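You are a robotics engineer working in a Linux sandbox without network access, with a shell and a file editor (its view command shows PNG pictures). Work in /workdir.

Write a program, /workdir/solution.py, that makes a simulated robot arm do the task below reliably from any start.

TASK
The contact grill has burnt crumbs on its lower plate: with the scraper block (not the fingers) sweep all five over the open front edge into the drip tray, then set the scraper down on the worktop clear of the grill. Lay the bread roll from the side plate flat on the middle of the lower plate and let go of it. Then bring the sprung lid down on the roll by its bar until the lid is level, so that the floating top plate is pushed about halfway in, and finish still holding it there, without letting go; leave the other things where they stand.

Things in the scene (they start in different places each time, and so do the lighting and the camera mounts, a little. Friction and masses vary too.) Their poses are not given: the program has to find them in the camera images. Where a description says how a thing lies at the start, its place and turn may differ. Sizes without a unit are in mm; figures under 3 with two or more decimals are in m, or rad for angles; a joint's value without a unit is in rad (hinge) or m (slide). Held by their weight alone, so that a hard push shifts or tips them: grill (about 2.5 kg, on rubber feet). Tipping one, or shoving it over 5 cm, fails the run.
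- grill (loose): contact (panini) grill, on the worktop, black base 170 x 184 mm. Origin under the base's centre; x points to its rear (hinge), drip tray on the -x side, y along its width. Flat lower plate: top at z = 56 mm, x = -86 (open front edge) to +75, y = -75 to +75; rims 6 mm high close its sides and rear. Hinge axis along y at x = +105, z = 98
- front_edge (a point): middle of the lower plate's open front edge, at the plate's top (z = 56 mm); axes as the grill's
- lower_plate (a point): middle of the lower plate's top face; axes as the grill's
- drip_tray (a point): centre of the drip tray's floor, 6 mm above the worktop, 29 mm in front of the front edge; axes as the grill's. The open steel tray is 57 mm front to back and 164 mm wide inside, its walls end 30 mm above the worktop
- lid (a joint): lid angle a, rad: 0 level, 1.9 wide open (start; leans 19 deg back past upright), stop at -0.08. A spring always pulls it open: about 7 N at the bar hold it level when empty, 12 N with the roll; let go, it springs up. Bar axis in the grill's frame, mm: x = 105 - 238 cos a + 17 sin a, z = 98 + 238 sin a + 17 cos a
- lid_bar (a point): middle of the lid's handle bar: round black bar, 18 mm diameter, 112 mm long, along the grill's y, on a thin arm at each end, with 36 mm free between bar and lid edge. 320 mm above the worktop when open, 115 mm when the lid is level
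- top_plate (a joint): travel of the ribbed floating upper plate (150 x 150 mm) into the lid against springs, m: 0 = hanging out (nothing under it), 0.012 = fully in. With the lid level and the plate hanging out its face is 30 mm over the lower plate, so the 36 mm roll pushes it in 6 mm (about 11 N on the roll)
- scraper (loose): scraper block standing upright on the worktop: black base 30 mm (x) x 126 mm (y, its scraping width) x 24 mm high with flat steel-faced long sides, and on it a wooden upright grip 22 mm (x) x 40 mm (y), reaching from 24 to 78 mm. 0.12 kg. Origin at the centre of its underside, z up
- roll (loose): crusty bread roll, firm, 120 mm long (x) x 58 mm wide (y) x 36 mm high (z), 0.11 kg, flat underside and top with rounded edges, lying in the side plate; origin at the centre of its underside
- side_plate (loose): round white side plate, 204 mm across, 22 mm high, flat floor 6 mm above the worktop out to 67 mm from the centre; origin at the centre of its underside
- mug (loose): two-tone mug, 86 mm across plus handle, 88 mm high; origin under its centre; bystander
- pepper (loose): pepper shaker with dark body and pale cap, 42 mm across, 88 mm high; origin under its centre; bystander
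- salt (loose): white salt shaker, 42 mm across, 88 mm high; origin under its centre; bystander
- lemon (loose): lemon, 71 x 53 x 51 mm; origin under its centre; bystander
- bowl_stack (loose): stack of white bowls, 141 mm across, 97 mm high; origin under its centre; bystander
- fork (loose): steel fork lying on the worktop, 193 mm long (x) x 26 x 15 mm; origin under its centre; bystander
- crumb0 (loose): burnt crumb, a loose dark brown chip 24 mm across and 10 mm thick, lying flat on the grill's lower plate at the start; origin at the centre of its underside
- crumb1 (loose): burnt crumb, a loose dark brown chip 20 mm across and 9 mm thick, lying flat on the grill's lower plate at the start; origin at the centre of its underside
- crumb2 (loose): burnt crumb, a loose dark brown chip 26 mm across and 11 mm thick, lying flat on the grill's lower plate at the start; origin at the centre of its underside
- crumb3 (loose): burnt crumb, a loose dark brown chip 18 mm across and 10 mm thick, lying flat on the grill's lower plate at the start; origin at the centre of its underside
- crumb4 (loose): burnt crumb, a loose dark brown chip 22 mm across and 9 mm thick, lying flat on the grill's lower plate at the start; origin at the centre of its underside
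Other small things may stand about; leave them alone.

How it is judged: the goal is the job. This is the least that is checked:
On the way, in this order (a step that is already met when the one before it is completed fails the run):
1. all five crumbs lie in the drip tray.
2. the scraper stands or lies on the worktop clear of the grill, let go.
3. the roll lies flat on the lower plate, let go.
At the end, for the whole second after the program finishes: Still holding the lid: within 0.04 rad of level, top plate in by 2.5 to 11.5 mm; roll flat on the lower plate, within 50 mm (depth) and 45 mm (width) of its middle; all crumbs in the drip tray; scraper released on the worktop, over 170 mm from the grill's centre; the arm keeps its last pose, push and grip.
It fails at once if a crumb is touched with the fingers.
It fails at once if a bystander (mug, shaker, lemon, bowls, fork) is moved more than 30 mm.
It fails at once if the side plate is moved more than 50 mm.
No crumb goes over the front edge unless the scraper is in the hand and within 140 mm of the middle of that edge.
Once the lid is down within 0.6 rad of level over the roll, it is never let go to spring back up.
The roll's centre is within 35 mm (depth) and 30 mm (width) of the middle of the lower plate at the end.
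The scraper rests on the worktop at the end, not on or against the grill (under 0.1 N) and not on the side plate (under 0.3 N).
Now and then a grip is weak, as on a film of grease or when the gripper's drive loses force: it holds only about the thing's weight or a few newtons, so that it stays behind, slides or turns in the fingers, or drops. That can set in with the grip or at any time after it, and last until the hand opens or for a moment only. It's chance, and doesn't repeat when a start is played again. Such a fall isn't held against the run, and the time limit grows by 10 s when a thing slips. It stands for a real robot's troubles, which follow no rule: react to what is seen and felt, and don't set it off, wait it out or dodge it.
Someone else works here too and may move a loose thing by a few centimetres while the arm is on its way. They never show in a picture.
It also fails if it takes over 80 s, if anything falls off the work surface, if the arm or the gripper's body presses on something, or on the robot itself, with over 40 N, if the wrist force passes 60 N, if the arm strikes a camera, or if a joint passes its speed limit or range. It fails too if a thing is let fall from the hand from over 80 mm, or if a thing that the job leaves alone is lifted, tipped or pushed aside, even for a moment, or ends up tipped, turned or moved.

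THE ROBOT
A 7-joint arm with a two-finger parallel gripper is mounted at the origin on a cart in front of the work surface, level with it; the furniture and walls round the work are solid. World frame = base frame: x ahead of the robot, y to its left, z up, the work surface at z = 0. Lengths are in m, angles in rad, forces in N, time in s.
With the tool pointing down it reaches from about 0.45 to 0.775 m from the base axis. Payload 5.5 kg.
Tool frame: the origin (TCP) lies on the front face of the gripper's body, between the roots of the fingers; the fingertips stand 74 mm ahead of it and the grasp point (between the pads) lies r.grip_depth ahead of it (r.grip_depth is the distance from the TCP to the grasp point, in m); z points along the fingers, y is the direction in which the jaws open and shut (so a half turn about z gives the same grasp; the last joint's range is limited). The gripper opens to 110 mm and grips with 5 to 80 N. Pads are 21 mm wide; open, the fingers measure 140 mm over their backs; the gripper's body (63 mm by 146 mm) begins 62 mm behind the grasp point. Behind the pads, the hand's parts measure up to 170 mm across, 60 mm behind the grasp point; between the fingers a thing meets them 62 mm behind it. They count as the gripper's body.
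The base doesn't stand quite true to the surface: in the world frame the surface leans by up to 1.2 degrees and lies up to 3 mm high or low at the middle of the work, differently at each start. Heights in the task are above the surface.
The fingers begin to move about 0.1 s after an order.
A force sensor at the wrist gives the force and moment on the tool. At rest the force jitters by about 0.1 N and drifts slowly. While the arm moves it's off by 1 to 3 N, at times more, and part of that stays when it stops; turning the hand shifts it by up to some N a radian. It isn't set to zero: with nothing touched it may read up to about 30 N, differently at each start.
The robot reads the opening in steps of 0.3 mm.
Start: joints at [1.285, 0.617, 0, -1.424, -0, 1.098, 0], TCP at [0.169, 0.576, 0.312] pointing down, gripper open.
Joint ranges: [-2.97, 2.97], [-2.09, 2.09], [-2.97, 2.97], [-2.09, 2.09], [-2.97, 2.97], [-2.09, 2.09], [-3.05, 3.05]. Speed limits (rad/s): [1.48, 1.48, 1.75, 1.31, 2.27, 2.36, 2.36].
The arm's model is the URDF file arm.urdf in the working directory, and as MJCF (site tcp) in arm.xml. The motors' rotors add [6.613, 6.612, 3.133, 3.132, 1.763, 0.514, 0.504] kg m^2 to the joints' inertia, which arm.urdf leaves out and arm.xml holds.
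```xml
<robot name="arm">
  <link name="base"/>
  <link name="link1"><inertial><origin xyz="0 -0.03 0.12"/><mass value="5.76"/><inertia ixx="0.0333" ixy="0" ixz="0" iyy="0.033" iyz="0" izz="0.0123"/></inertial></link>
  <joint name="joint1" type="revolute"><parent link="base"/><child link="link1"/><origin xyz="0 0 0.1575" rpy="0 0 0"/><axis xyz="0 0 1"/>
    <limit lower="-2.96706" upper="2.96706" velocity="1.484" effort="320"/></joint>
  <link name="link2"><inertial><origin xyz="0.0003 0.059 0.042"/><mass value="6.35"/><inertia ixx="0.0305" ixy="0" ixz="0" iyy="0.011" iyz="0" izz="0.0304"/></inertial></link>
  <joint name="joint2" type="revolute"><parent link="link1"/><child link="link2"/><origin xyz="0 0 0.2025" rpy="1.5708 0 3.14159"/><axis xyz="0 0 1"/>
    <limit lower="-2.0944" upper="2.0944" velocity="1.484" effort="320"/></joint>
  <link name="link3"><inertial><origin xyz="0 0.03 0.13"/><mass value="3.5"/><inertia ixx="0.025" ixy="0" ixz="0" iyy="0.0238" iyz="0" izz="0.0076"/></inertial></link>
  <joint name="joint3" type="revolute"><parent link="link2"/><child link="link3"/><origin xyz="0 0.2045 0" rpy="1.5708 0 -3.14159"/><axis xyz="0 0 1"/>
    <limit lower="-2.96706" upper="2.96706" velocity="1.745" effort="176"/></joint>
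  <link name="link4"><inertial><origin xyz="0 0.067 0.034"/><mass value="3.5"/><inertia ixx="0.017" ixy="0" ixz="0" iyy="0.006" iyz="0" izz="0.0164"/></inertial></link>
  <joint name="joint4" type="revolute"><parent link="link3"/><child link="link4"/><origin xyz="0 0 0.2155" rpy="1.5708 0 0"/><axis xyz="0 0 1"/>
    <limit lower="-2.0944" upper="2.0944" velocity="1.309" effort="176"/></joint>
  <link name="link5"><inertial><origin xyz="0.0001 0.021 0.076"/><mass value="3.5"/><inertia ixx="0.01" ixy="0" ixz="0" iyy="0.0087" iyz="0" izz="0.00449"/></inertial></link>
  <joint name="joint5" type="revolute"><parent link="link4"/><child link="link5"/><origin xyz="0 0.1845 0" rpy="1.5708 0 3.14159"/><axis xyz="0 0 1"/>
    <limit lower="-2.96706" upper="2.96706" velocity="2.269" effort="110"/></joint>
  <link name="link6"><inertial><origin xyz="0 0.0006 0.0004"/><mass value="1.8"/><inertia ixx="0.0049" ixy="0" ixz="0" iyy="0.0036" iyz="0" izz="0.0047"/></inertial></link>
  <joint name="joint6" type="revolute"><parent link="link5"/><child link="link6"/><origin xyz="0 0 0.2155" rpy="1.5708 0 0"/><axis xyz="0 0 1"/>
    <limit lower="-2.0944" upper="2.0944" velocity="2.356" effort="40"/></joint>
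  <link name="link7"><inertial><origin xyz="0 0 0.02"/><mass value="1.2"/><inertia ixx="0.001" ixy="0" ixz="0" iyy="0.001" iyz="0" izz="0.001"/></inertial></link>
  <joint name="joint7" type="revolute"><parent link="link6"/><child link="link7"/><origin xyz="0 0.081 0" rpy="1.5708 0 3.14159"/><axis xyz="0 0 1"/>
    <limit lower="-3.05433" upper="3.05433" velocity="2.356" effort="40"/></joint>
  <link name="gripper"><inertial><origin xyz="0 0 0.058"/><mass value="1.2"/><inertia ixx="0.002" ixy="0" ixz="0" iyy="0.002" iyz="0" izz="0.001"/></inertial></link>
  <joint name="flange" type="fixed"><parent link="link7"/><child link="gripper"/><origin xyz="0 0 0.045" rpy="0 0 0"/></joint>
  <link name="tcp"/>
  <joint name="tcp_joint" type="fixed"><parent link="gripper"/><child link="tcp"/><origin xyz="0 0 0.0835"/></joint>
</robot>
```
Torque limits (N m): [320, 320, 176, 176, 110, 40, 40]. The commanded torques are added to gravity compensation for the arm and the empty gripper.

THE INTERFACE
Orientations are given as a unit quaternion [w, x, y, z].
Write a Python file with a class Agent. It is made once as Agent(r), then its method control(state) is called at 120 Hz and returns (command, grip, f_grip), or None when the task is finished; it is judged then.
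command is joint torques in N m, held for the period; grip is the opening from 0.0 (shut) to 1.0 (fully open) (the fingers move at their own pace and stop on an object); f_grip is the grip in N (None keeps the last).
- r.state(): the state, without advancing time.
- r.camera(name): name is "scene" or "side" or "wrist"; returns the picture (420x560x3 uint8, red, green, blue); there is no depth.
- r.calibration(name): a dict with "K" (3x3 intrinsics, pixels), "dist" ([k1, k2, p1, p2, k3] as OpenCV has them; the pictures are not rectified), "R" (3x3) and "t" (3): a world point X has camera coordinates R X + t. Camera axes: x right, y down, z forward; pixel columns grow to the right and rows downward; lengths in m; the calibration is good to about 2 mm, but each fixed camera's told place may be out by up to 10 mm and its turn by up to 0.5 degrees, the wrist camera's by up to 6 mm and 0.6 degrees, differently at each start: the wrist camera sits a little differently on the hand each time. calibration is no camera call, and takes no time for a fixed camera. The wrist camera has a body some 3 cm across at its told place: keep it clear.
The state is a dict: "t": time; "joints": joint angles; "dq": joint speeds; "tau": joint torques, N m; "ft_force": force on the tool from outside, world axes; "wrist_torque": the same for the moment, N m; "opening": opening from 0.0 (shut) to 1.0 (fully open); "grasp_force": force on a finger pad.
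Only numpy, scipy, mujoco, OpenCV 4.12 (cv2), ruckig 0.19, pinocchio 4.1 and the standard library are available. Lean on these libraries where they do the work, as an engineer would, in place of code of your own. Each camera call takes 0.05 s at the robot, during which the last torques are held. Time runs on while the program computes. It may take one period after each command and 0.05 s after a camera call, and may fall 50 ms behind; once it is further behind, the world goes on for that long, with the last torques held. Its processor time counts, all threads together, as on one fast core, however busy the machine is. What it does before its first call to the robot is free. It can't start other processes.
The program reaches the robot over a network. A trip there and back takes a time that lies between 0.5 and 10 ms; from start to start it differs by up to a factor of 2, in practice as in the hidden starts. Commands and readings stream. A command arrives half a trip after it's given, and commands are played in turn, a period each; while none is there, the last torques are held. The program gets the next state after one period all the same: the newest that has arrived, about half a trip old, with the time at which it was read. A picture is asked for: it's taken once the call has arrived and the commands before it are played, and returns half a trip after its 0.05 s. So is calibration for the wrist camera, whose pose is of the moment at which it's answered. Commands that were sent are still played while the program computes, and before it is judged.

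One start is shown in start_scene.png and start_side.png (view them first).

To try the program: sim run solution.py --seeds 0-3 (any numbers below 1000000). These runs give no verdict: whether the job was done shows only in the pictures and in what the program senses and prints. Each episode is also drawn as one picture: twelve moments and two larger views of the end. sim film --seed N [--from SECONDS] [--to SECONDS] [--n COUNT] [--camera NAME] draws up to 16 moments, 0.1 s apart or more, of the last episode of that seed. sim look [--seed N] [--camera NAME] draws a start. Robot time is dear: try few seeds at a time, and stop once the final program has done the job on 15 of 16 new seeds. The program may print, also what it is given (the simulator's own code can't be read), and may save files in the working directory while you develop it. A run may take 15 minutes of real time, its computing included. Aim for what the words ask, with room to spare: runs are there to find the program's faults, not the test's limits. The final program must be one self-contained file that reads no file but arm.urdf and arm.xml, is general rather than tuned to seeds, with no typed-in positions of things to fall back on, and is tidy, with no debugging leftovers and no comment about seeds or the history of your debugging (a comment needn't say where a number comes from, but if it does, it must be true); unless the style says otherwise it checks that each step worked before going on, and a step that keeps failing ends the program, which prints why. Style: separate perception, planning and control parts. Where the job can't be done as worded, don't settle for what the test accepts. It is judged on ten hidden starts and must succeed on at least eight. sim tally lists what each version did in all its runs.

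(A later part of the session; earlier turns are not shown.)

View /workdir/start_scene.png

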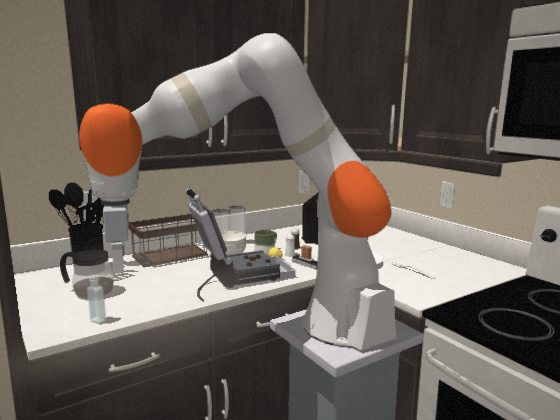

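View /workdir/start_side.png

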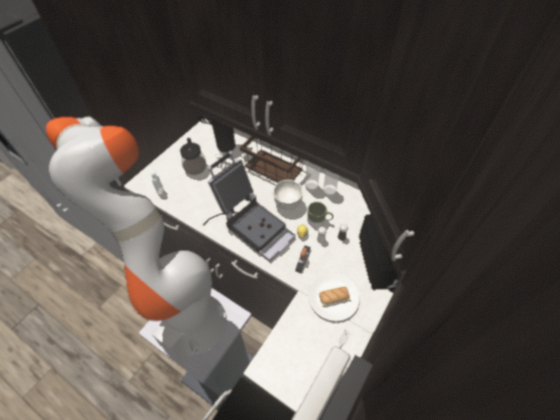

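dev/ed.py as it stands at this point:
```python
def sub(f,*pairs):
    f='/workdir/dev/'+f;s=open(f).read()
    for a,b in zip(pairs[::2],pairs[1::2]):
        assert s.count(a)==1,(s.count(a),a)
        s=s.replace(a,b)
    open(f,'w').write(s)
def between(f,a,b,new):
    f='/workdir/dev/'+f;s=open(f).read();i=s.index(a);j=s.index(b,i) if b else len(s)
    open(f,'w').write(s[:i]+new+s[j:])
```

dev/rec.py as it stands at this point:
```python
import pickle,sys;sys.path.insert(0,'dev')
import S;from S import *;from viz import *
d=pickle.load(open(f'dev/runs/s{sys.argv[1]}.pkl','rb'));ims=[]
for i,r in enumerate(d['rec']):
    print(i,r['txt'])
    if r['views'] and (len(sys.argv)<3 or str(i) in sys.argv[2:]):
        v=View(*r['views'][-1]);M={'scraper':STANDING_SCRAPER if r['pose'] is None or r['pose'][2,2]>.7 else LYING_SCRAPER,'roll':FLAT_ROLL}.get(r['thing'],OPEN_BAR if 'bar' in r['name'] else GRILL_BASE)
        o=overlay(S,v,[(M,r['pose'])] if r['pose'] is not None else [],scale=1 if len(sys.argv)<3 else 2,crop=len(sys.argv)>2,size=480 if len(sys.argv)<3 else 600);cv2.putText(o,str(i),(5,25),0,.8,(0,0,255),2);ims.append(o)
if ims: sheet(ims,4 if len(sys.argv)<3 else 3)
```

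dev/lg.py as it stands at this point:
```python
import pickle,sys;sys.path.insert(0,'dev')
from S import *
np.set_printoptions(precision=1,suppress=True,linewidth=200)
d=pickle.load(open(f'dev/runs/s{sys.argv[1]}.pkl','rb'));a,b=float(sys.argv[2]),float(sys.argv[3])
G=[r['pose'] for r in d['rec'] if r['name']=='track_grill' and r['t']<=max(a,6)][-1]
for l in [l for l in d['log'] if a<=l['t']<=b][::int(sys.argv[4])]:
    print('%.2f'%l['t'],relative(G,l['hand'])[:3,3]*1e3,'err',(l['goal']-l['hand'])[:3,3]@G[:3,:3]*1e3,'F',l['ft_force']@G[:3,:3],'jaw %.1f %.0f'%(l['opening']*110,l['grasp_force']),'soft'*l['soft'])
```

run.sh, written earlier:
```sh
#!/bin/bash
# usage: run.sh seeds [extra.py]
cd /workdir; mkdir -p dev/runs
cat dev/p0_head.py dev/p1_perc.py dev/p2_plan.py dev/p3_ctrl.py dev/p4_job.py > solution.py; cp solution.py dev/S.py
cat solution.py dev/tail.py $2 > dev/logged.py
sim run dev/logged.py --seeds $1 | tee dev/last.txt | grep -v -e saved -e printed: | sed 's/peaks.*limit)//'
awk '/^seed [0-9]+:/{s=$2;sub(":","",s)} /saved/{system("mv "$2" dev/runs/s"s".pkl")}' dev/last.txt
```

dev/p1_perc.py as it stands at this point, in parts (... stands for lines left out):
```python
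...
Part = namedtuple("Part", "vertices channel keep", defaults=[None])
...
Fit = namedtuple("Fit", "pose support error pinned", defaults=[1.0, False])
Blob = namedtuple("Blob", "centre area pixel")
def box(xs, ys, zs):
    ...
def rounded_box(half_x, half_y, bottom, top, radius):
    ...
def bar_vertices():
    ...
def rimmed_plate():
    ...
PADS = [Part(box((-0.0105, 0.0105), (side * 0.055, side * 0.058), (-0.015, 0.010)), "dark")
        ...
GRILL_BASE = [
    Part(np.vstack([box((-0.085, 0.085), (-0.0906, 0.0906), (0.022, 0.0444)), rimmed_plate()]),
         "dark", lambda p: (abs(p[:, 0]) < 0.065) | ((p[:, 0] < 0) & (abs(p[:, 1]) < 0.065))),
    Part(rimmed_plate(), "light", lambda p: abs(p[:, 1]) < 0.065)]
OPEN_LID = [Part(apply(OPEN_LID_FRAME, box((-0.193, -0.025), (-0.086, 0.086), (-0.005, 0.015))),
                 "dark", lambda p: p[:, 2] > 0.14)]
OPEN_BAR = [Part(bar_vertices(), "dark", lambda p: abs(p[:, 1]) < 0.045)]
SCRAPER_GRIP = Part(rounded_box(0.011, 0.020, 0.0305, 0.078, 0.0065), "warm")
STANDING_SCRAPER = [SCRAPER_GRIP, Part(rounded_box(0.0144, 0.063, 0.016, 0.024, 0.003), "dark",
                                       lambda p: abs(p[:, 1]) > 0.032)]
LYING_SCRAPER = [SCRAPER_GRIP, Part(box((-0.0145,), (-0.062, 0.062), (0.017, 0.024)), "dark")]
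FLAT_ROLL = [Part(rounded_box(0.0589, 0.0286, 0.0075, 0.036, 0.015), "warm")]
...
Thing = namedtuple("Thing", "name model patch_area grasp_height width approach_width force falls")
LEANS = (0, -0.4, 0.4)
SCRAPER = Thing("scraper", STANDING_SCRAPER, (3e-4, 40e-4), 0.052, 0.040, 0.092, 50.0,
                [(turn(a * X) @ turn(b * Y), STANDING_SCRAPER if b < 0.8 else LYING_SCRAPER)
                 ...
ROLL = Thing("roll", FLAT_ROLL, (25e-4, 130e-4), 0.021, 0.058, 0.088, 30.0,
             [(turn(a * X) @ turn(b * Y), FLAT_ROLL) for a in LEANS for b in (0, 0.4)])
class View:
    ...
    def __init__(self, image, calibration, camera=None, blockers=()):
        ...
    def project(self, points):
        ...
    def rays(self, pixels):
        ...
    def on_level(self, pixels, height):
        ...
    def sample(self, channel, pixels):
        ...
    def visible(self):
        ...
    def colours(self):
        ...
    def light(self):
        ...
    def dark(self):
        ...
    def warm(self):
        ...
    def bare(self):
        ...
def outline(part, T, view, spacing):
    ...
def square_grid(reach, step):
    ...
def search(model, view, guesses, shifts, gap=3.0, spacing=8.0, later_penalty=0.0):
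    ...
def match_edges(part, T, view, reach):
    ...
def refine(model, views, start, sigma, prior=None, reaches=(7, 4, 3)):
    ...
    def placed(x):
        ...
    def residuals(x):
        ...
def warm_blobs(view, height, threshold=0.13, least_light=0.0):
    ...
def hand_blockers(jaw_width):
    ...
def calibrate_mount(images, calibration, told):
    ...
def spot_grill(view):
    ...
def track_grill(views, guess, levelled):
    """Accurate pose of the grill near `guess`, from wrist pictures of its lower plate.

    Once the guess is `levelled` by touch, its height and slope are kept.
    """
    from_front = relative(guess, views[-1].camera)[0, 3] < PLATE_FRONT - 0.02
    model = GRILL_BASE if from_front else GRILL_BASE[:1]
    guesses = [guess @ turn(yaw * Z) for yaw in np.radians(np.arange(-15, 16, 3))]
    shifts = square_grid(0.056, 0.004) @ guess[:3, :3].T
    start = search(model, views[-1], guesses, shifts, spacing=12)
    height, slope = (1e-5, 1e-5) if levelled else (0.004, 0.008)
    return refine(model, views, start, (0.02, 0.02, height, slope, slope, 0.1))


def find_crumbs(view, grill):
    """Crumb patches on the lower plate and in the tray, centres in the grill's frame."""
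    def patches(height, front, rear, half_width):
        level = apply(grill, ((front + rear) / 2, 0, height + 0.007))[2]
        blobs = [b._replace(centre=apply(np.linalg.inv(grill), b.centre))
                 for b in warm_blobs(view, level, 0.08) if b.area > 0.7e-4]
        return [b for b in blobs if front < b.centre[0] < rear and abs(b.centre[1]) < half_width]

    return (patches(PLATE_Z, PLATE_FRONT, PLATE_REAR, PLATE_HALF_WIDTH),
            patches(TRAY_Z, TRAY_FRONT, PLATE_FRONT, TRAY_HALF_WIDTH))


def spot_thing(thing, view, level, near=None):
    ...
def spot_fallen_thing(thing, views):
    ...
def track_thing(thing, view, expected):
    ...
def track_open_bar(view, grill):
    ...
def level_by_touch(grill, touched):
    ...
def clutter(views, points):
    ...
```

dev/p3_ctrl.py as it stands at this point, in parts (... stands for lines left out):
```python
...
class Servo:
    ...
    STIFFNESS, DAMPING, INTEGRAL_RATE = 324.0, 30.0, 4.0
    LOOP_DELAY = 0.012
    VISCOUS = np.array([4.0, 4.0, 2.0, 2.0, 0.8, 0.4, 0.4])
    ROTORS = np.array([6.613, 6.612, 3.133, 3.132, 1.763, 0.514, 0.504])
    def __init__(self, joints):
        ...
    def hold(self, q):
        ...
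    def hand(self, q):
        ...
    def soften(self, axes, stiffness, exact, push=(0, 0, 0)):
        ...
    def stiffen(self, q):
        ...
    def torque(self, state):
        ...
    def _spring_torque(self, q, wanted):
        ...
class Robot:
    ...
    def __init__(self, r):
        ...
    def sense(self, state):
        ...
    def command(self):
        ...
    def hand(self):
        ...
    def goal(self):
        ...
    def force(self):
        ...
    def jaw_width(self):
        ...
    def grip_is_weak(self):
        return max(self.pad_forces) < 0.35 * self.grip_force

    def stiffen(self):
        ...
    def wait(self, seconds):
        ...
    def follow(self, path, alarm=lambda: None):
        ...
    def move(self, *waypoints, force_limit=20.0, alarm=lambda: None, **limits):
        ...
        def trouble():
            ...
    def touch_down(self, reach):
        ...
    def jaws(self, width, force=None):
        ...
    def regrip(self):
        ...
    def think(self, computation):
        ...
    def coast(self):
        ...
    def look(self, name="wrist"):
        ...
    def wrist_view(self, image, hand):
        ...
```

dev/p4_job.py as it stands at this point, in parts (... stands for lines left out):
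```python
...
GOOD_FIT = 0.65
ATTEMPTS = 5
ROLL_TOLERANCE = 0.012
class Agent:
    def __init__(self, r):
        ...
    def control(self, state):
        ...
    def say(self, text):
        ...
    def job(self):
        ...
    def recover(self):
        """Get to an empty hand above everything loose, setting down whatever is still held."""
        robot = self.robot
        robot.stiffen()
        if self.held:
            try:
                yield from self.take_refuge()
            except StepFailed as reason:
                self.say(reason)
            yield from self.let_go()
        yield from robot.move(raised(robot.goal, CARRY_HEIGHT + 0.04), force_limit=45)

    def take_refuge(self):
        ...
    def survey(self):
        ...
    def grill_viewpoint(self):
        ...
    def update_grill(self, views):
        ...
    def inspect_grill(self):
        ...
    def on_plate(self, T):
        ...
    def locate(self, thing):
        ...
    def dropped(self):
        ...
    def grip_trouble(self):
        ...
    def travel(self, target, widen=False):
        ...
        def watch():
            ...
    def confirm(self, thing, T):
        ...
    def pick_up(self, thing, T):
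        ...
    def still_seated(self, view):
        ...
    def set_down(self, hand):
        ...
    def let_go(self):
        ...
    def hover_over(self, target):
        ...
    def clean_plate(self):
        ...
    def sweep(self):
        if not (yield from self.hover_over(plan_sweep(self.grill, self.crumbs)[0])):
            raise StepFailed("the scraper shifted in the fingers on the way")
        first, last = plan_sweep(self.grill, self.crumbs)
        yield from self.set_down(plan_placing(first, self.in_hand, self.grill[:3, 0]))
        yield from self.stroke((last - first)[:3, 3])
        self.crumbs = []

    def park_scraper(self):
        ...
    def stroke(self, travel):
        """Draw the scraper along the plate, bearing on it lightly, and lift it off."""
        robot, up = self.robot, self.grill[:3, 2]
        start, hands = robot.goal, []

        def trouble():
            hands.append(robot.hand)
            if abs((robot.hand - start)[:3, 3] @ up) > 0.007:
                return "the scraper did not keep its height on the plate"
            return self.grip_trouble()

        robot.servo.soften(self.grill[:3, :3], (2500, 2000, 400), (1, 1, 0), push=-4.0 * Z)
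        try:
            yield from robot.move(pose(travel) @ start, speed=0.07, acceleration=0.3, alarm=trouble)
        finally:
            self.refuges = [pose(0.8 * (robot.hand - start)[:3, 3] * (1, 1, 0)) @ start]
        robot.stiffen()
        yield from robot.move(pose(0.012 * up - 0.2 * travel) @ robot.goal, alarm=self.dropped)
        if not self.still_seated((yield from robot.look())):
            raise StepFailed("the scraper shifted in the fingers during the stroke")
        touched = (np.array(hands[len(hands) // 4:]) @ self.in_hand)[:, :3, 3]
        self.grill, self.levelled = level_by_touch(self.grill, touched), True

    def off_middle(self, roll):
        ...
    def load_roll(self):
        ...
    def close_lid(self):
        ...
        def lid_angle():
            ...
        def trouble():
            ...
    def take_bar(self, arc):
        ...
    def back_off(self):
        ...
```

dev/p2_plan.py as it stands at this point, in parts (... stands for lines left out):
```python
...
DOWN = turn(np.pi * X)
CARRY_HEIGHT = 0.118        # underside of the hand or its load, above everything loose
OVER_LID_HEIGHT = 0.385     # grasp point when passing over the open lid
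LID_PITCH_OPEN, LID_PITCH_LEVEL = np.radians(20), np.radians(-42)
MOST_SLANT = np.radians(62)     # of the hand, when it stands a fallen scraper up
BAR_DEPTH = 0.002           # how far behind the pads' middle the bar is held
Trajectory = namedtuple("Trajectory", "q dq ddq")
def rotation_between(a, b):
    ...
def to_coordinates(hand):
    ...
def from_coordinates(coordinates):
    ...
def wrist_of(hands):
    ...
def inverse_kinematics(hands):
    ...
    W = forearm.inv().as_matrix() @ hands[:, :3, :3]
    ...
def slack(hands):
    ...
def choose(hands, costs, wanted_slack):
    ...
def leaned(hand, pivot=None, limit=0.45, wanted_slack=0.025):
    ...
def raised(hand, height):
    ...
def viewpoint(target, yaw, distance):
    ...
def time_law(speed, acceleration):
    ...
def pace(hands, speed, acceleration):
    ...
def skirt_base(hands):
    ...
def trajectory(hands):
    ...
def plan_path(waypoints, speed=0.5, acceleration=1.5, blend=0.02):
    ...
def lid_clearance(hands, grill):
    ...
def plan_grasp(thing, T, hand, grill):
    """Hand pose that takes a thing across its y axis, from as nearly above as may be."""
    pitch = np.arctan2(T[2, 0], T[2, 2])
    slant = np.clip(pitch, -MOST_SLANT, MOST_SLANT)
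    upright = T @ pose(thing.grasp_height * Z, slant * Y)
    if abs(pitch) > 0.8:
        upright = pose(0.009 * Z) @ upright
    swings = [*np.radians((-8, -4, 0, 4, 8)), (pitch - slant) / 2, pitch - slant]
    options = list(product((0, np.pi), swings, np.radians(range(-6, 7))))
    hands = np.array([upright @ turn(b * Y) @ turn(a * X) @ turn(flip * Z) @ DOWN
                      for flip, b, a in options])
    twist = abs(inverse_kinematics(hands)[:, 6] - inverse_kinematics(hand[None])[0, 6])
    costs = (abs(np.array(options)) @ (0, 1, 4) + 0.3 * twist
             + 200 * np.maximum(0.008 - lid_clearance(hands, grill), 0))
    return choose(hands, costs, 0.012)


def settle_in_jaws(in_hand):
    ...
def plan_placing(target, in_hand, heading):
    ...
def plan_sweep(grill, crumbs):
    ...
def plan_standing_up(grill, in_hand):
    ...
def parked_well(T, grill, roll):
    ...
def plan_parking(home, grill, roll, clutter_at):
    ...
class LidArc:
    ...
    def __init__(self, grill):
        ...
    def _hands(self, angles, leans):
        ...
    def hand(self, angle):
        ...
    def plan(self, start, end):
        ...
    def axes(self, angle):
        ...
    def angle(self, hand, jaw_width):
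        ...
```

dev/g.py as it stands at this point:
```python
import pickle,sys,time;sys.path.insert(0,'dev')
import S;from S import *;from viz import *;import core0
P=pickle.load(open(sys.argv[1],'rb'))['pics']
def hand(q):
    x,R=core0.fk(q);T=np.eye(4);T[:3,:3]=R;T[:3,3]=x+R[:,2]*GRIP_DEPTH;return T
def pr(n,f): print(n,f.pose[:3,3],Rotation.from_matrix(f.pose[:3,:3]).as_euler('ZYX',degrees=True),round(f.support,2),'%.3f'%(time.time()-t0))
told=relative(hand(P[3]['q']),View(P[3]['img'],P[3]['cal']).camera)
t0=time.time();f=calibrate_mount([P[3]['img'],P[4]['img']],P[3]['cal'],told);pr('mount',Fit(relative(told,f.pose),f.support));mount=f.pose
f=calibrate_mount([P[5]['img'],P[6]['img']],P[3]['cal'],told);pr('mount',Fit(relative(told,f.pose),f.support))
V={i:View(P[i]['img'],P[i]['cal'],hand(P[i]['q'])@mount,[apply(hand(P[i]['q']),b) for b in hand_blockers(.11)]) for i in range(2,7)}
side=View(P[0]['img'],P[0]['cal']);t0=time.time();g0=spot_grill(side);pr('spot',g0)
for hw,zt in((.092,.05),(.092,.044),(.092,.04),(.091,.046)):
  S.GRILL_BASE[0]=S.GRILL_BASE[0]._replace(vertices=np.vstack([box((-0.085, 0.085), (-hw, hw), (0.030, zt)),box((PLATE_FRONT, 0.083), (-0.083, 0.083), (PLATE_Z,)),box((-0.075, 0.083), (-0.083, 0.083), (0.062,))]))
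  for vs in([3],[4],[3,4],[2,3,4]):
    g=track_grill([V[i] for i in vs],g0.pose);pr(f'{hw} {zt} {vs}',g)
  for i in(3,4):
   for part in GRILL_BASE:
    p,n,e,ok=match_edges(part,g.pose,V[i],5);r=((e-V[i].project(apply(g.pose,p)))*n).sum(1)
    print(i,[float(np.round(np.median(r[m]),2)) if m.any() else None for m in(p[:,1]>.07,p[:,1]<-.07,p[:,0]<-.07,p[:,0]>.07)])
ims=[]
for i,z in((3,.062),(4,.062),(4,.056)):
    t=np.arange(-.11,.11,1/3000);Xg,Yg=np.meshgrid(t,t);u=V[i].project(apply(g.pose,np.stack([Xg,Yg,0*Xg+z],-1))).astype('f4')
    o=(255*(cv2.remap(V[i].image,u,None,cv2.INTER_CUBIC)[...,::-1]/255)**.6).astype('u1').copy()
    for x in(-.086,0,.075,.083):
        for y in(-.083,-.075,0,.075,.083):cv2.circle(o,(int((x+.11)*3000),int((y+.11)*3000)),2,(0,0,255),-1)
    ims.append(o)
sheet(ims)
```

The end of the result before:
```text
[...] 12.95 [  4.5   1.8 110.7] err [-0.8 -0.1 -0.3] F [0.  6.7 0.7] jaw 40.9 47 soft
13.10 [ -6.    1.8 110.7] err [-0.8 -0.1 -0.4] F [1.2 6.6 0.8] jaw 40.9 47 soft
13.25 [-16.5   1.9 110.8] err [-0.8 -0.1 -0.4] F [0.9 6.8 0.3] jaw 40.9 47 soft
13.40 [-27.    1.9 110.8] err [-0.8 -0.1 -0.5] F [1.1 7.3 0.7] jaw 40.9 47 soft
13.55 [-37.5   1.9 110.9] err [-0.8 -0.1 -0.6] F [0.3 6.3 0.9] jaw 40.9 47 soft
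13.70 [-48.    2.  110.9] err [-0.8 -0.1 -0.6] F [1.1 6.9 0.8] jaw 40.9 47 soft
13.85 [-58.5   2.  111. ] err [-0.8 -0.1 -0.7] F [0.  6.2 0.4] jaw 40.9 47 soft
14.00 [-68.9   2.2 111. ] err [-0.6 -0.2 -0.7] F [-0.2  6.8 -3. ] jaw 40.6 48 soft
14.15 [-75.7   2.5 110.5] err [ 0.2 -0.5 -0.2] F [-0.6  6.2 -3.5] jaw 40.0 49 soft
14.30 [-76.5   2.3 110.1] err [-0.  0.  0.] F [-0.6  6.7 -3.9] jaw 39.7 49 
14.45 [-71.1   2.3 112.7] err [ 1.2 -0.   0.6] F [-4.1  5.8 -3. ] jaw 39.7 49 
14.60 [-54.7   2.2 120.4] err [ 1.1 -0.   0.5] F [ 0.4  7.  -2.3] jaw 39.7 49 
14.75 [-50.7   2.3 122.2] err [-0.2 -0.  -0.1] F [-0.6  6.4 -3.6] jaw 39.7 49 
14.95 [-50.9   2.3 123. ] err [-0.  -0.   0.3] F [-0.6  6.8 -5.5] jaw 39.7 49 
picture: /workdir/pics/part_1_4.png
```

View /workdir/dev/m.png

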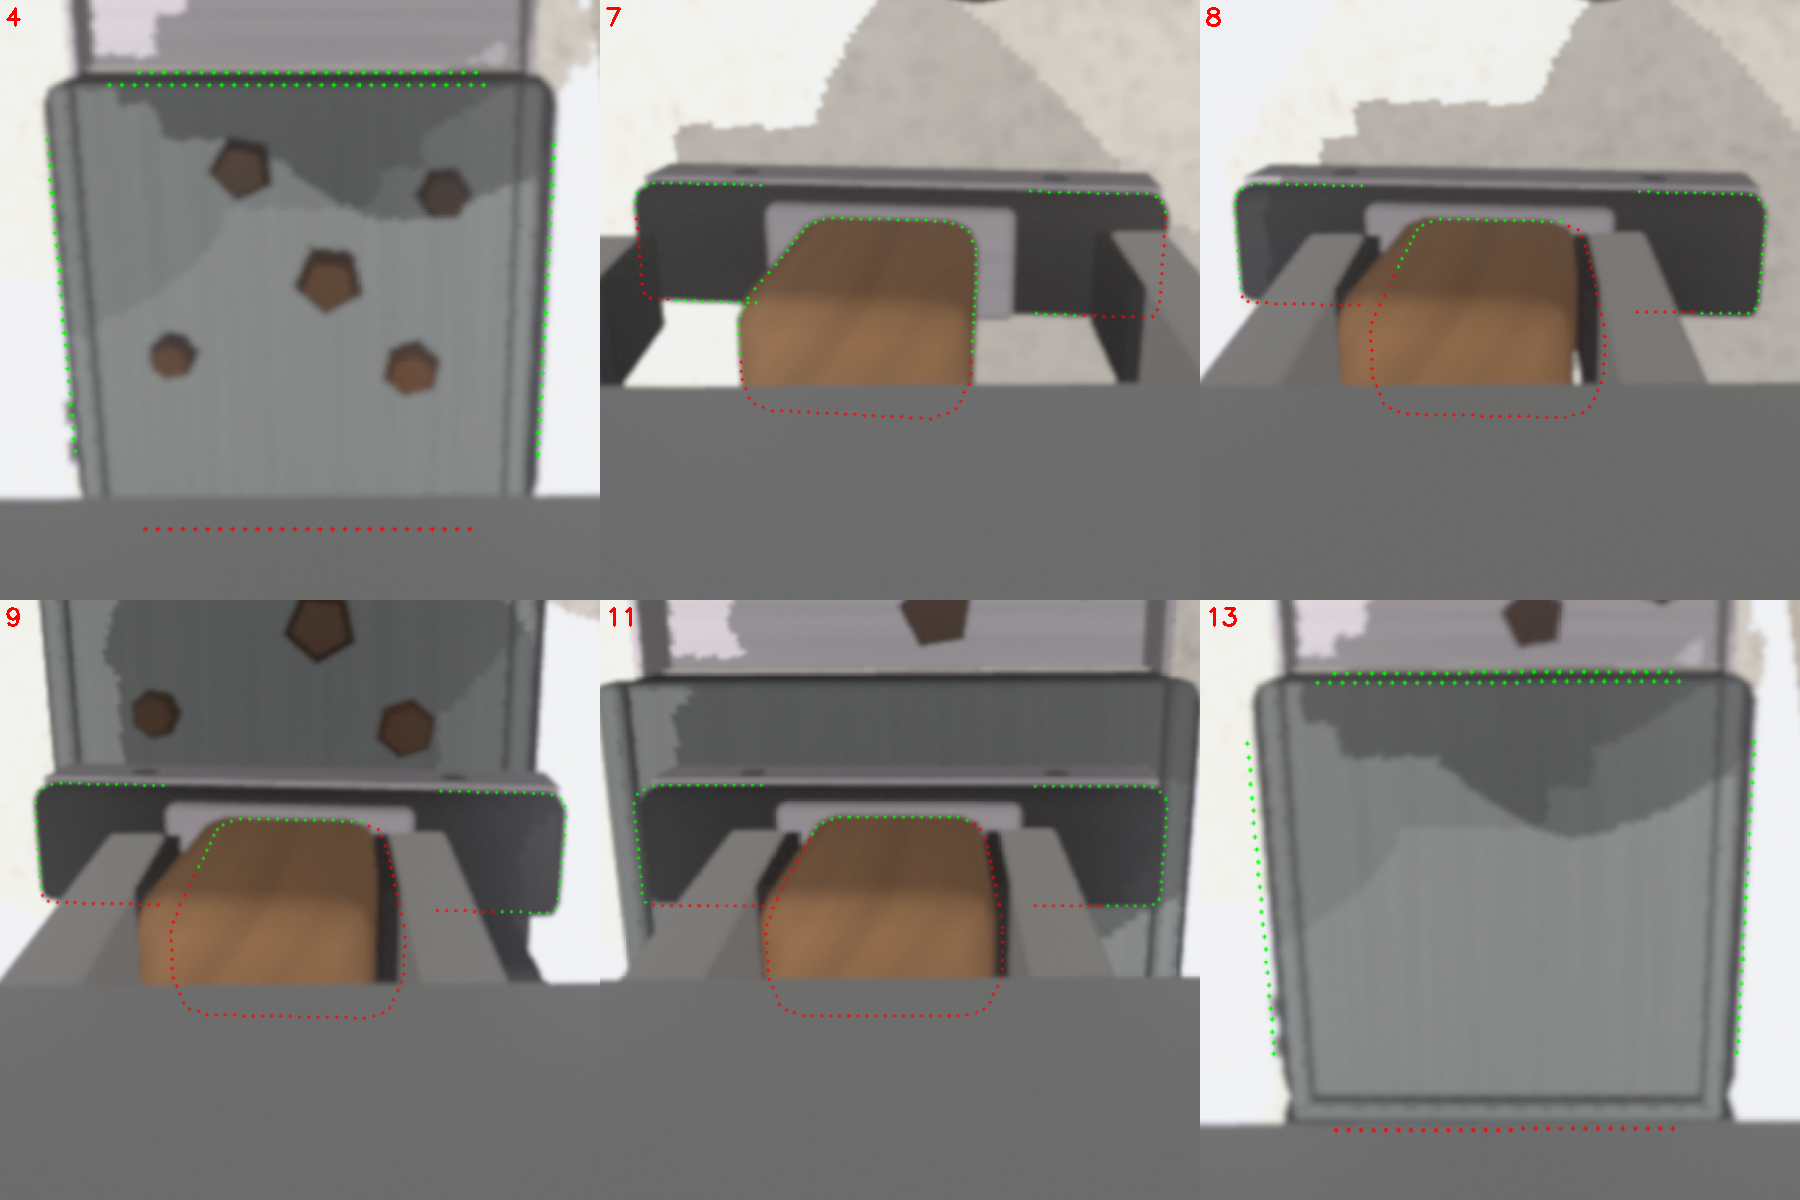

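```bash
cd /workdir/dev; python - <<'E'
from ed import *
between('p1_perc.py','''    guesses = [guess @ turn(yaw * Z) for yaw in np.radians(np.arange(-15''','def find_crumbs','''    guesses = [guess @ turn(yaw * Z) for yaw in np.radians(np.arange(-15, 16, 3))]
    height, slope = (1e-5, 1e-5) if levelled else (0.004, 0.008)
    sigma = (0.02, 0.02, height, slope, slope, 0.1)
    unmoved = refine(model, views, guess, sigma)
    if unmoved.support > 0.9 and unmoved.pinned:
        return unmoved
    # The tray's walls run parallel to the front edge, so several depths have to compete.
    bands = np.array_split(square_grid(0.056, 0.004) @ guess[:3, :3].T, 4)
    fits = [refine(model, views, search(model, views[-1], guesses, band, spacing=12), sigma)
            for band in bands]
    return min([unmoved, *fits], key=lambda fit: fit.error - fit.pinned - 0.08 * (fit is unmoved))


''')
sub('p3_ctrl.py',"< 0.35 * self.grip_force","< 0.7 * self.grip_force")
sub('p4_job.py',"        yield from self.stroke((last",'''        if self.robot.jaw_width > SCRAPER.width + 0.0002:       # it is wedged askew
            yield from self.robot.regrip()
            self.in_hand = relative(self.robot.hand, (yield from self.confirm(SCRAPER, first)))
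        yield from self.stroke((last''',
"        self.grill, self.levelled = level_by_touch(self.grill, touched), True\n",'''        felt = level_by_touch(self.grill, touched)
        shift, angle = difference(self.grill, felt)
        if shift < 0.004 and angle < 0.03:
            self.grill, self.levelled = felt, True
''','''            try:
                yield from self.take_refuge()''','''            try:
                if not self.dropped():
                    yield from self.take_refuge()''')
sub('p2_plan.py',"upright @ turn(b * Y) @ turn(a * X)","upright @ turn(a * X) @ turn(b * Y)")
E
cd ..; cat dev/p[0-4]_*.py > dev/S.py; cat > dev/tg.py <<'E'
import pickle,sys,time;sys.path.insert(0,'dev')
from S import *
rng=np.random.default_rng(0)
for s in sys.argv[1:]:
    R=[r for r in pickle.load(open(f'dev/runs/s{s}.pkl','rb'))['rec'] if r['name']=='track_grill'][:5];G=R[0]['pose'];out=[]
    for r in R:
        vs=[View(*v) for v in r['views']];o=''
        for k in range(8):
            g=G@pose(np.r_[rng.uniform(-.035,.035,2),0]*(k>0),rng.uniform(-.12,.12)*Z*(k>0));f=track_grill(vs,g,True)
            o+='.' if difference(G,f.pose)[0]<.004 and f.support>.8 and f.pinned else 'X(%.2f %.0f)'%(f.support,1e3*difference(G,f.pose)[0])
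        out.append(o)
    print(s,out)
E
python dev/tg.py 1 2 3 4; dev/run.sh 3-8
```

```text
1 ['........', '........', '........', '.X(1.00 12)..X(1.00 12)...', '........']
2 ['........', '........', '........', '........', '........']
3 ['........', '........', '........', '........', '........']
4 ['........', '........', '........', '........', '........']
seed 3: ran (40.14 s, 0.31 s of it while the program computed)
  : {'wrist_N': 17.02, 'joint_speed': 0.65}; upsets: ['scraper was moved 25 mm at 4.4 s']
    [  4.0 s] found the grill, with 5 crumbs
    [ 19.3 s] crumbs are in the tray and the scraper is put away
    [ 30.6 s] the roll lies 2 mm from the plate's middle
    [ 38.7 s] holding the lid -0.004 rad from level with 14 N
seed 4: ran (47.49 s, 0.27 s of it while the program computed)
  : {'wrist_N': 15.4, 'joint_speed': 0.65}
    [  3.9 s] found the grill, with 5 crumbs
    [  7.8 s] clean_plate: the grip on the scraper went weak
    [ 22.9 s] clean_plate: the hand ran into something
    [ 22.9 s] the arm has no room for the move
    [ 26.3 s] crumbs are in the tray and the scraper is put away
    [ 37.4 s] the roll lies 3 mm from the plate's middle
    [ 46.0 s] holding the lid -0.002 rad from level with 15 N
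seed 5: ran (40.08 s, 0.26 s of it while the program computed)
  : {'wrist_N': 16.06, 'joint_speed': 0.65}
    [  4.1 s] found the grill, with 5 crumbs
    [ 19.8 s] crumbs are in the tray and the scraper is put away
    [ 30.5 s] the roll lies 2 mm from the plate's middle
    [ 38.6 s] holding the lid -0.004 rad from level with 16 N
seed 6: ran (38.49 s, 0.29 s of it while the program computed)
  : {'wrist_N': 16.3, 'joint_speed': 0.65}
    [  4.8 s] found the grill, with 5 crumbs
    [ 18.5 s] crumbs are in the tray and the scraper is put away
    [ 29.1 s] the roll lies 3 mm from the plate's middle
    [ 37.0 s] holding the lid -0.004 rad from level with 15 N
seed 7: ran (40.67 s, 0.27 s of it while the program computed)
  : {'wrist_N': 14.46, 'joint_speed': 0.65}
    [  4.0 s] found the grill, with 5 crumbs
    [ 18.7 s] crumbs are in the tray and the scraper is put away
    [ 30.1 s] the roll lies 2 mm from the plate's middle
    [ 39.2 s] holding the lid -0.002 rad from level with 12 N
seed 8: ran (40.92 s, 0.28 s of it while the program computed)
  : {'wrist_N': 13.98, 'joint_speed': 0.65}; upsets: ['scraper was moved 16 mm at 4.8 s']
    [  4.0 s] found the grill, with 5 crumbs
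    [ 19.3 s] crumbs are in the tray and the scraper is put away
    [ 30.2 s] the roll lies 3 mm from the plate's middle
    [ 39.5 s] holding the lid -0.001 rad from level with 13 N
seed 3 drawn, picture: /workdir/pics/film_19_3.png
seed 4 drawn, picture: /workdir/pics/film_19_4.png
seed 5 drawn, picture: /workdir/pics/film_19_5.png
seed 6 drawn, picture: /workdir/pics/film_19_6.png
seed 7 drawn, picture: /workdir/pics/film_19_7.png
seed 8 drawn, picture: /workdir/pics/film_19_8.png
6 run
```

```bash
cd /workdir; python dev/rec.py 4 x | sed -n 8,22p; python dev/lg.py 4 22.4 23.2 4; cat > dev/stat.py <<'E'
import pickle,sys;sys.path.insert(0,'dev')
from S import *
np.set_printoptions(precision=1,suppress=True,linewidth=200)
for s in sys.argv[1:]:
    d=pickle.load(open(f'dev/runs/s{s}.pkl','rb'));R=d['rec'];L=d['log'];G=[r['pose'] for r in R if r['name']=='track_grill']
    H=np.array([l['hand'] for l in L]);tb=[r['t'] for r in R if 'bar' in r['name']] or [99]
    tg=[r['t'] for r in R if r['name']=='track_grill'][-1]
    sup={}
    for r in R: k=r['name'][:9]+r['thing'][:1]+('S' if r['t']<1 else '');sup[k]=min(sup.get(k,1),r['support'])
    v=View(*[r for r in R if r['name']=='track_grill'][-1]['views'][-1]);tray=find_crumbs(v,G[-1])[1]
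    sc=[r['pose'] for r in R if r['thing']=='scraper' and r['t']>1 and r['pose'] is not None]
    print(s,'slack %.0f'%(1e3*slack(H).min()),'lid %.0f'%(1e3*lid_clearance(H[[l['t']<tg for l in L]],G[0]).min()),'q4 %.3f'%min(l['joints'][3] for l in L),'grill d',relative(G[0],G[-1])[:3,3]*1e3,'tray %d %.1f'%(len(tray),1e4*sum(b.area for b in tray)),'scr',relative(G[-1],sc[-1])[:2,3]*1e3,'sh %.0f'%(1e3*difference(sc[0],sc[-1])[0]),'end',relative(G[-1],H[-1])[:3,3]*1e3,'jaw %.1f'%(L[-1]['opening']*110),{k:round(float(v),2) for k,v in sup.items() if v<.9})
E
python dev/stat.py 2 3 4 5 6 7 8; python dev/lg.py 3 4.4 4.41 5; python dev/lg.py 8 4.8 4.81 5; python dev/rec.py 8 x | sed -n 6,8p; python dev/lg.py 8 35.8 40 30
```

View /workdir/pics/film_19_4.png

```text
7   7.2 track_thing scraper sup 0.99/0.15 [ 574.6 -280.3    1.3] [82.3  0.7  1. ] cpu 0.05 d=[-0.4 -0.   0.6] 0.010
8  10.5 spot_thing scraper sup 0.96/0.27 [ 577.9 -280.     0.1] [82.6 -0.2  0.4] cpu 0.10 
9  11.4 track_thing scraper sup 0.99/0.15 [ 577.4 -279.9    0.6] [82.6  0.1  0.8] cpu 0.04 d=[-0.   0.5  0.5] 0.011
10  12.3 track_thing scraper sup 0.99/0.15 [ 577.4 -280.4    1.2] [82.7  0.7  1. ] cpu 0.05 d=[-0.4 -0.   0.6] 0.011
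11  13.4 track_thing scraper sup 0.93/0.23 [ 582.2 -282.7   21.8] [81.3  2.7 -9.3] cpu 0.04 d=[-0.   4.1  0.5] 0.020
12  15.6 track_thing scraper sup 0.88/0.26 [466.1 244.7 125. ] [78.   0.3  0.3] cpu 0.04 d=[-0.1  4.  -0.2] 0.020
13  15.6 track_grill  sup 1.00/0.08 [465.5 212.1   1.9] [79.3  0.1  0.1] cpu 0.02 
14  17.8 track_thing scraper sup 0.95/0.15 [473.1 263.   57.9] [79.1  0.6  0.2] cpu 0.04 d=[-0.8  0.6 -0.2] 0.011
15  20.6 track_thing scraper sup 0.96/0.17 [453.8 161.5  75. ] [79.2  0.7  0.1] cpu 0.05 d=[-1.2 -0.2  4.3] 0.004
16  24.8 spot_thing scraper sup 0.96/0.27 [ 577.3 -279.1    0.2] [82.4 -0.2  0.4] cpu 0.10 
17  26.3 track_grill  sup 1.00/0.08 [465.4 212.2   2.1] [79.2  0.2  0. ] cpu 0.02 
18  28.2 spot_thing roll sup 0.98/0.28 [ 324.5 -388.7    9.1] [ 3.8 -0.2  0. ] cpu 0.04 
19  29.0 track_thing roll sup 1.00/0.09 [ 324.2 -388.6   10.1] [3.7 0.1 0. ] cpu 0.03 d=[-0.3  0.1  1. ] 0.005
20  29.9 track_thing roll sup 1.00/0.08 [ 324.1 -388.5   12. ] [ 3.8 -0.  -0. ] cpu 0.04 d=[-0.2  0.1  1.9] 0.003
21  30.8 track_thing roll sup 1.00/0.09 [ 324.1 -388.7   32.3] [ 3.5 -0.3 -0. ] cpu 0.03 d=[ 0.1 -0.2  0.2] 0.005
22.40 [-462.5 -198.9  153.2] err [ 0.1  0.1 -2.3] F [-0.5  5.2  0.6] jaw 39.7 50 
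22.43 [-462.4 -198.8  146.5] err [ 0.1  0.1 -2.8] F [ 2.1  7.2 -1.9] jaw 39.7 50 
22.47 [-462.4 -198.8  138.4] err [ 0.   0.1 -3.2] F [ 0.9  8.1 -1.7] jaw 39.7 50 
22.50 [-462.3 -198.8  129.4] err [-0.1  0.  -3.5] F [ 0.7  6.1 -2.8] jaw 39.7 50 
22.53 [-462.2 -198.8  119.7] err [-0.1  0.  -3.7] F [ 1.4  5.9 -3.9] jaw 39.7 50 
22.57 [-462.2 -198.8  109.7] err [-0.1 -0.  -3.7] F [-0.4  5.1 -5.7] jaw 39.7 50 
22.60 [-462.2 -198.8   99.9] err [-0.1 -0.  -3.6] F [-0.6  5.4 -5.2] jaw 39.7 50 
22.63 [-462.2 -198.8   90.5] err [-0.1 -0.  -3.3] F [-1.1  5.2 -4. ] jaw 39.7 50 
22.67 [-462.2 -198.8   81.9] err [-0.1 -0.1 -2.9] F [-0.5  5.9 -6.3] jaw 39.7 50 
22.70 [-462.2 -198.8   74.5] err [-0.1 -0.1 -2.4] F [-1.8  5.7 -5.8] jaw 39.7 50 
22.73 [-462.2 -198.8   68.4] err [-0.1 -0.1 -1.8] F [-1.2  6.9 -5. ] jaw 39.7 50 
22.77 [-462.2 -198.8   63.7] err [-0.1 -0.  -1.3] F [-1.1  7.3 -4.7] jaw 39.7 50 
22.80 [-462.2 -198.8   60.4] err [-0.  -0.  -0.8] F [-1.   7.1 -5.1] jaw 39.7 50 
22.83 [-462.3 -198.9   58.4] err [-0.   0.  -0.4] F [-1.3  5.2 11.1] jaw 39.7 50 
22.87 [-462.4 -199.1   58. ] err [ 0.1  0.3 -0.7] F [ 0.1  9.3 16.2] jaw 39.7 50 
22.90 [-462.3 -199.    58.3] err [-0.  -0.  -0.1] F [-0.3  5.8  1.8] jaw 39.4 80 
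22.93 [-462.3 -199.    58.5] err [-0.  -0.  -0.2] F [-0.9  6.4 -2.6] jaw 39.4 80 
22.97 [-462.3 -199.    58.5] err [-0.  -0.  -0.2] F [-0.8  6.5 -2.4] jaw 39.4 80 
23.00 [-462.3 -199.    58.4] err [-0.  -0.  -0.2] F [-0.8  5.8 -2.9] jaw 40.0 0 
23.03 [-462.3 -199.    58.4] err [-0.   0.  -0.1] F [-0.6  5.6 -2.9] jaw 46.3 0 
23.07 [-462.4 -199.1   58.3] err [ 0.   0.1 -0. ] F [-0.8  6.6 -2.4] jaw 56.6 0 
23.10 [-462.4 -199.1   58.3] err [0.  0.1 0. ] F [-0.8  6.5 -2.3] jaw 68.6 0 
23.13 [-462.4 -199.2   58.2] err [0.  0.1 0. ] F [-0.5  6.5 -2.4] jaw 80.0 0 
23.17 [-462.4 -199.2   58.2] err [0.  0.2 0. ] F [-0.6  6.6 -2.3] jaw 86.0 0 
23.20 [-462.4 -199.2   58.2] err [0.  0.2 0. ] F [-0.6  6.5 -2.3] jaw 89.1 0 
2 slack 27 lid 22 q4 -1.939 grill d [ 0.4 -0.2  0.4] tray 4 9.0 scr [-205.7  -41.3] sh 1 end [-132.3   -1.3  113.3] jaw 17.1 {}
3 slack 26 lid 20 q4 -2.003 grill d [-0.2  0.1  1.2] tray 5 9.6 scr [-287.6   54. ] sh 1 end [-132.3   -3.2  113.4] jaw 17.4 {'spot_grilS': 0.9}
4 slack 4 lid 20 q4 -2.079 grill d [-0.3 -0.  -0. ] tray 4 5.5 scr [-461.4 -202.2] sh 2 end [-132.4    3.1  113.6] jaw 17.4 {'track_this': 0.88}
5 slack 26 lid 23 q4 -2.012 grill d [ 0.9 -0.   1.2] tray 5 11.4 scr [-269.2    3.9] sh 1 end [-132.3   -0.1  113.4] jaw 17.1 {'calibrate': 0.88}
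6 slack 26 lid 20 q4 -1.919 grill d [ 0.1  0.  -0.3] tray 4 8.9 scr [-211.   -58.3] sh 3 end [-132.6    1.3  113.5] jaw 17.1 {}
7 slack 15 lid 22 q4 -2.013 grill d [ 0.  -0.4  2.7] tray 5 10.1 scr [-281.6   31.5] sh 2 end [-133.8   -0.5  115.3] jaw 17.1 {'track_this': 0.84}
8 slack 22 lid 20 q4 -2.028 grill d [-0.7 -0.2  2.9] tray 5 10.5 scr [-320.4   45.6] sh 2 end [-133.    -0.8  114.6] jaw 17.1 {}
4.40 [-118.7   12.2  244. ] err [-4.3  0.9 -1.3] F [ 1.9 -4.5  1.6] jaw 110.0 0 
4.80 [-285.5   43.9  199.4] err [-4.3  0.9 -1.3] F [ 1.7 -1.3  3.5] jaw 110.0 0 
5   5.2 spot_thing scraper sup 0.95/0.25 [ 420.1 -103.5   -3. ] [98.9 -0.2  0.2] cpu 0.13 
6   6.0 track_thing scraper sup 1.00/0.17 [ 420.3 -103.7   -2.4] [99.   0.   0.7] cpu 0.04 d=[-0.2 -0.2  0.6] 0.011
7   7.0 track_thing scraper sup 1.00/0.10 [ 420.5 -104.2   -1. ] [99.1  0.8  0.9] cpu 0.05 d=[-0.5 -0.1  1.4] 0.014
35.80 [-18.8  -1.3 301.7] err [-0.7  1.2 -2.3] F [ 6.7 -6.2 11.9] jaw 17.1 30 soft
36.05 [-45.4  -1.3 282.9] err [-0.4  1.2 -2.4] F [ 2.8 -3.2 14.4] jaw 17.1 30 soft
36.30 [-69.2  -1.4 260.5] err [-0.2  1.3 -2.4] F [ 4.  -3.  13.8] jaw 17.1 30 soft
36.55 [-89.7  -1.3 235.2] err [ 0.   1.3 -2.3] F [ 2.5 -2.8 13.7] jaw 17.1 30 soft
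36.80 [-106.8   -1.3  207.1] err [ 0.4  1.3 -2.1] F [ 0.9 -1.3 14.7] jaw 17.1 30 soft
37.05 [-119.8   -1.2  177.1] err [ 0.7  1.2 -1.9] F [ 1.3 -0.5 15.8] jaw 17.1 30 soft
37.30 [-128.4   -1.1  146.3] err [ 0.9  1.1 -1.6] F [-1.5  1.3 14.3] jaw 17.1 30 soft
37.55 [-132.    -0.9  124. ] err [ 1.1  0.9 -1.2] F [ 1.1  2.2 18. ] jaw 17.1 30 soft
37.80 [-133.    -0.9  114.4] err [ 1.3  0.9 -1.2] F [-1.   1.8 18.9] jaw 17.1 30 soft
38.05 [-133.    -0.9  113.7] err [ 1.3  0.9 -1.1] F [-0.4  1.5 19.2] jaw 17.1 30 soft
38.30 [-133.1   -0.9  113.4] err [ 1.4  0.9 -0.8] F [-0.1  1.2 19.8] jaw 17.1 30 soft
38.55 [-133.1   -0.9  113.2] err [ 1.4  0.9 -0.7] F [-0.1  0.6 19.8] jaw 17.1 30 soft
38.80 [-133.    -0.8  114.7] err [ 1.4  0.8 -0.4] F [-0.3  0.3 19.4] jaw 17.1 30 soft
39.05 [-133.    -0.8  114.7] err [ 1.4  0.8 -0.3] F [-0.9  0.  19.2] jaw 17.1 30 soft
39.30 [-133.    -0.8  114.7] err [ 1.4  0.8 -0.2] F [-1.5 -0.3 19.2] jaw 17.1 30 soft
```

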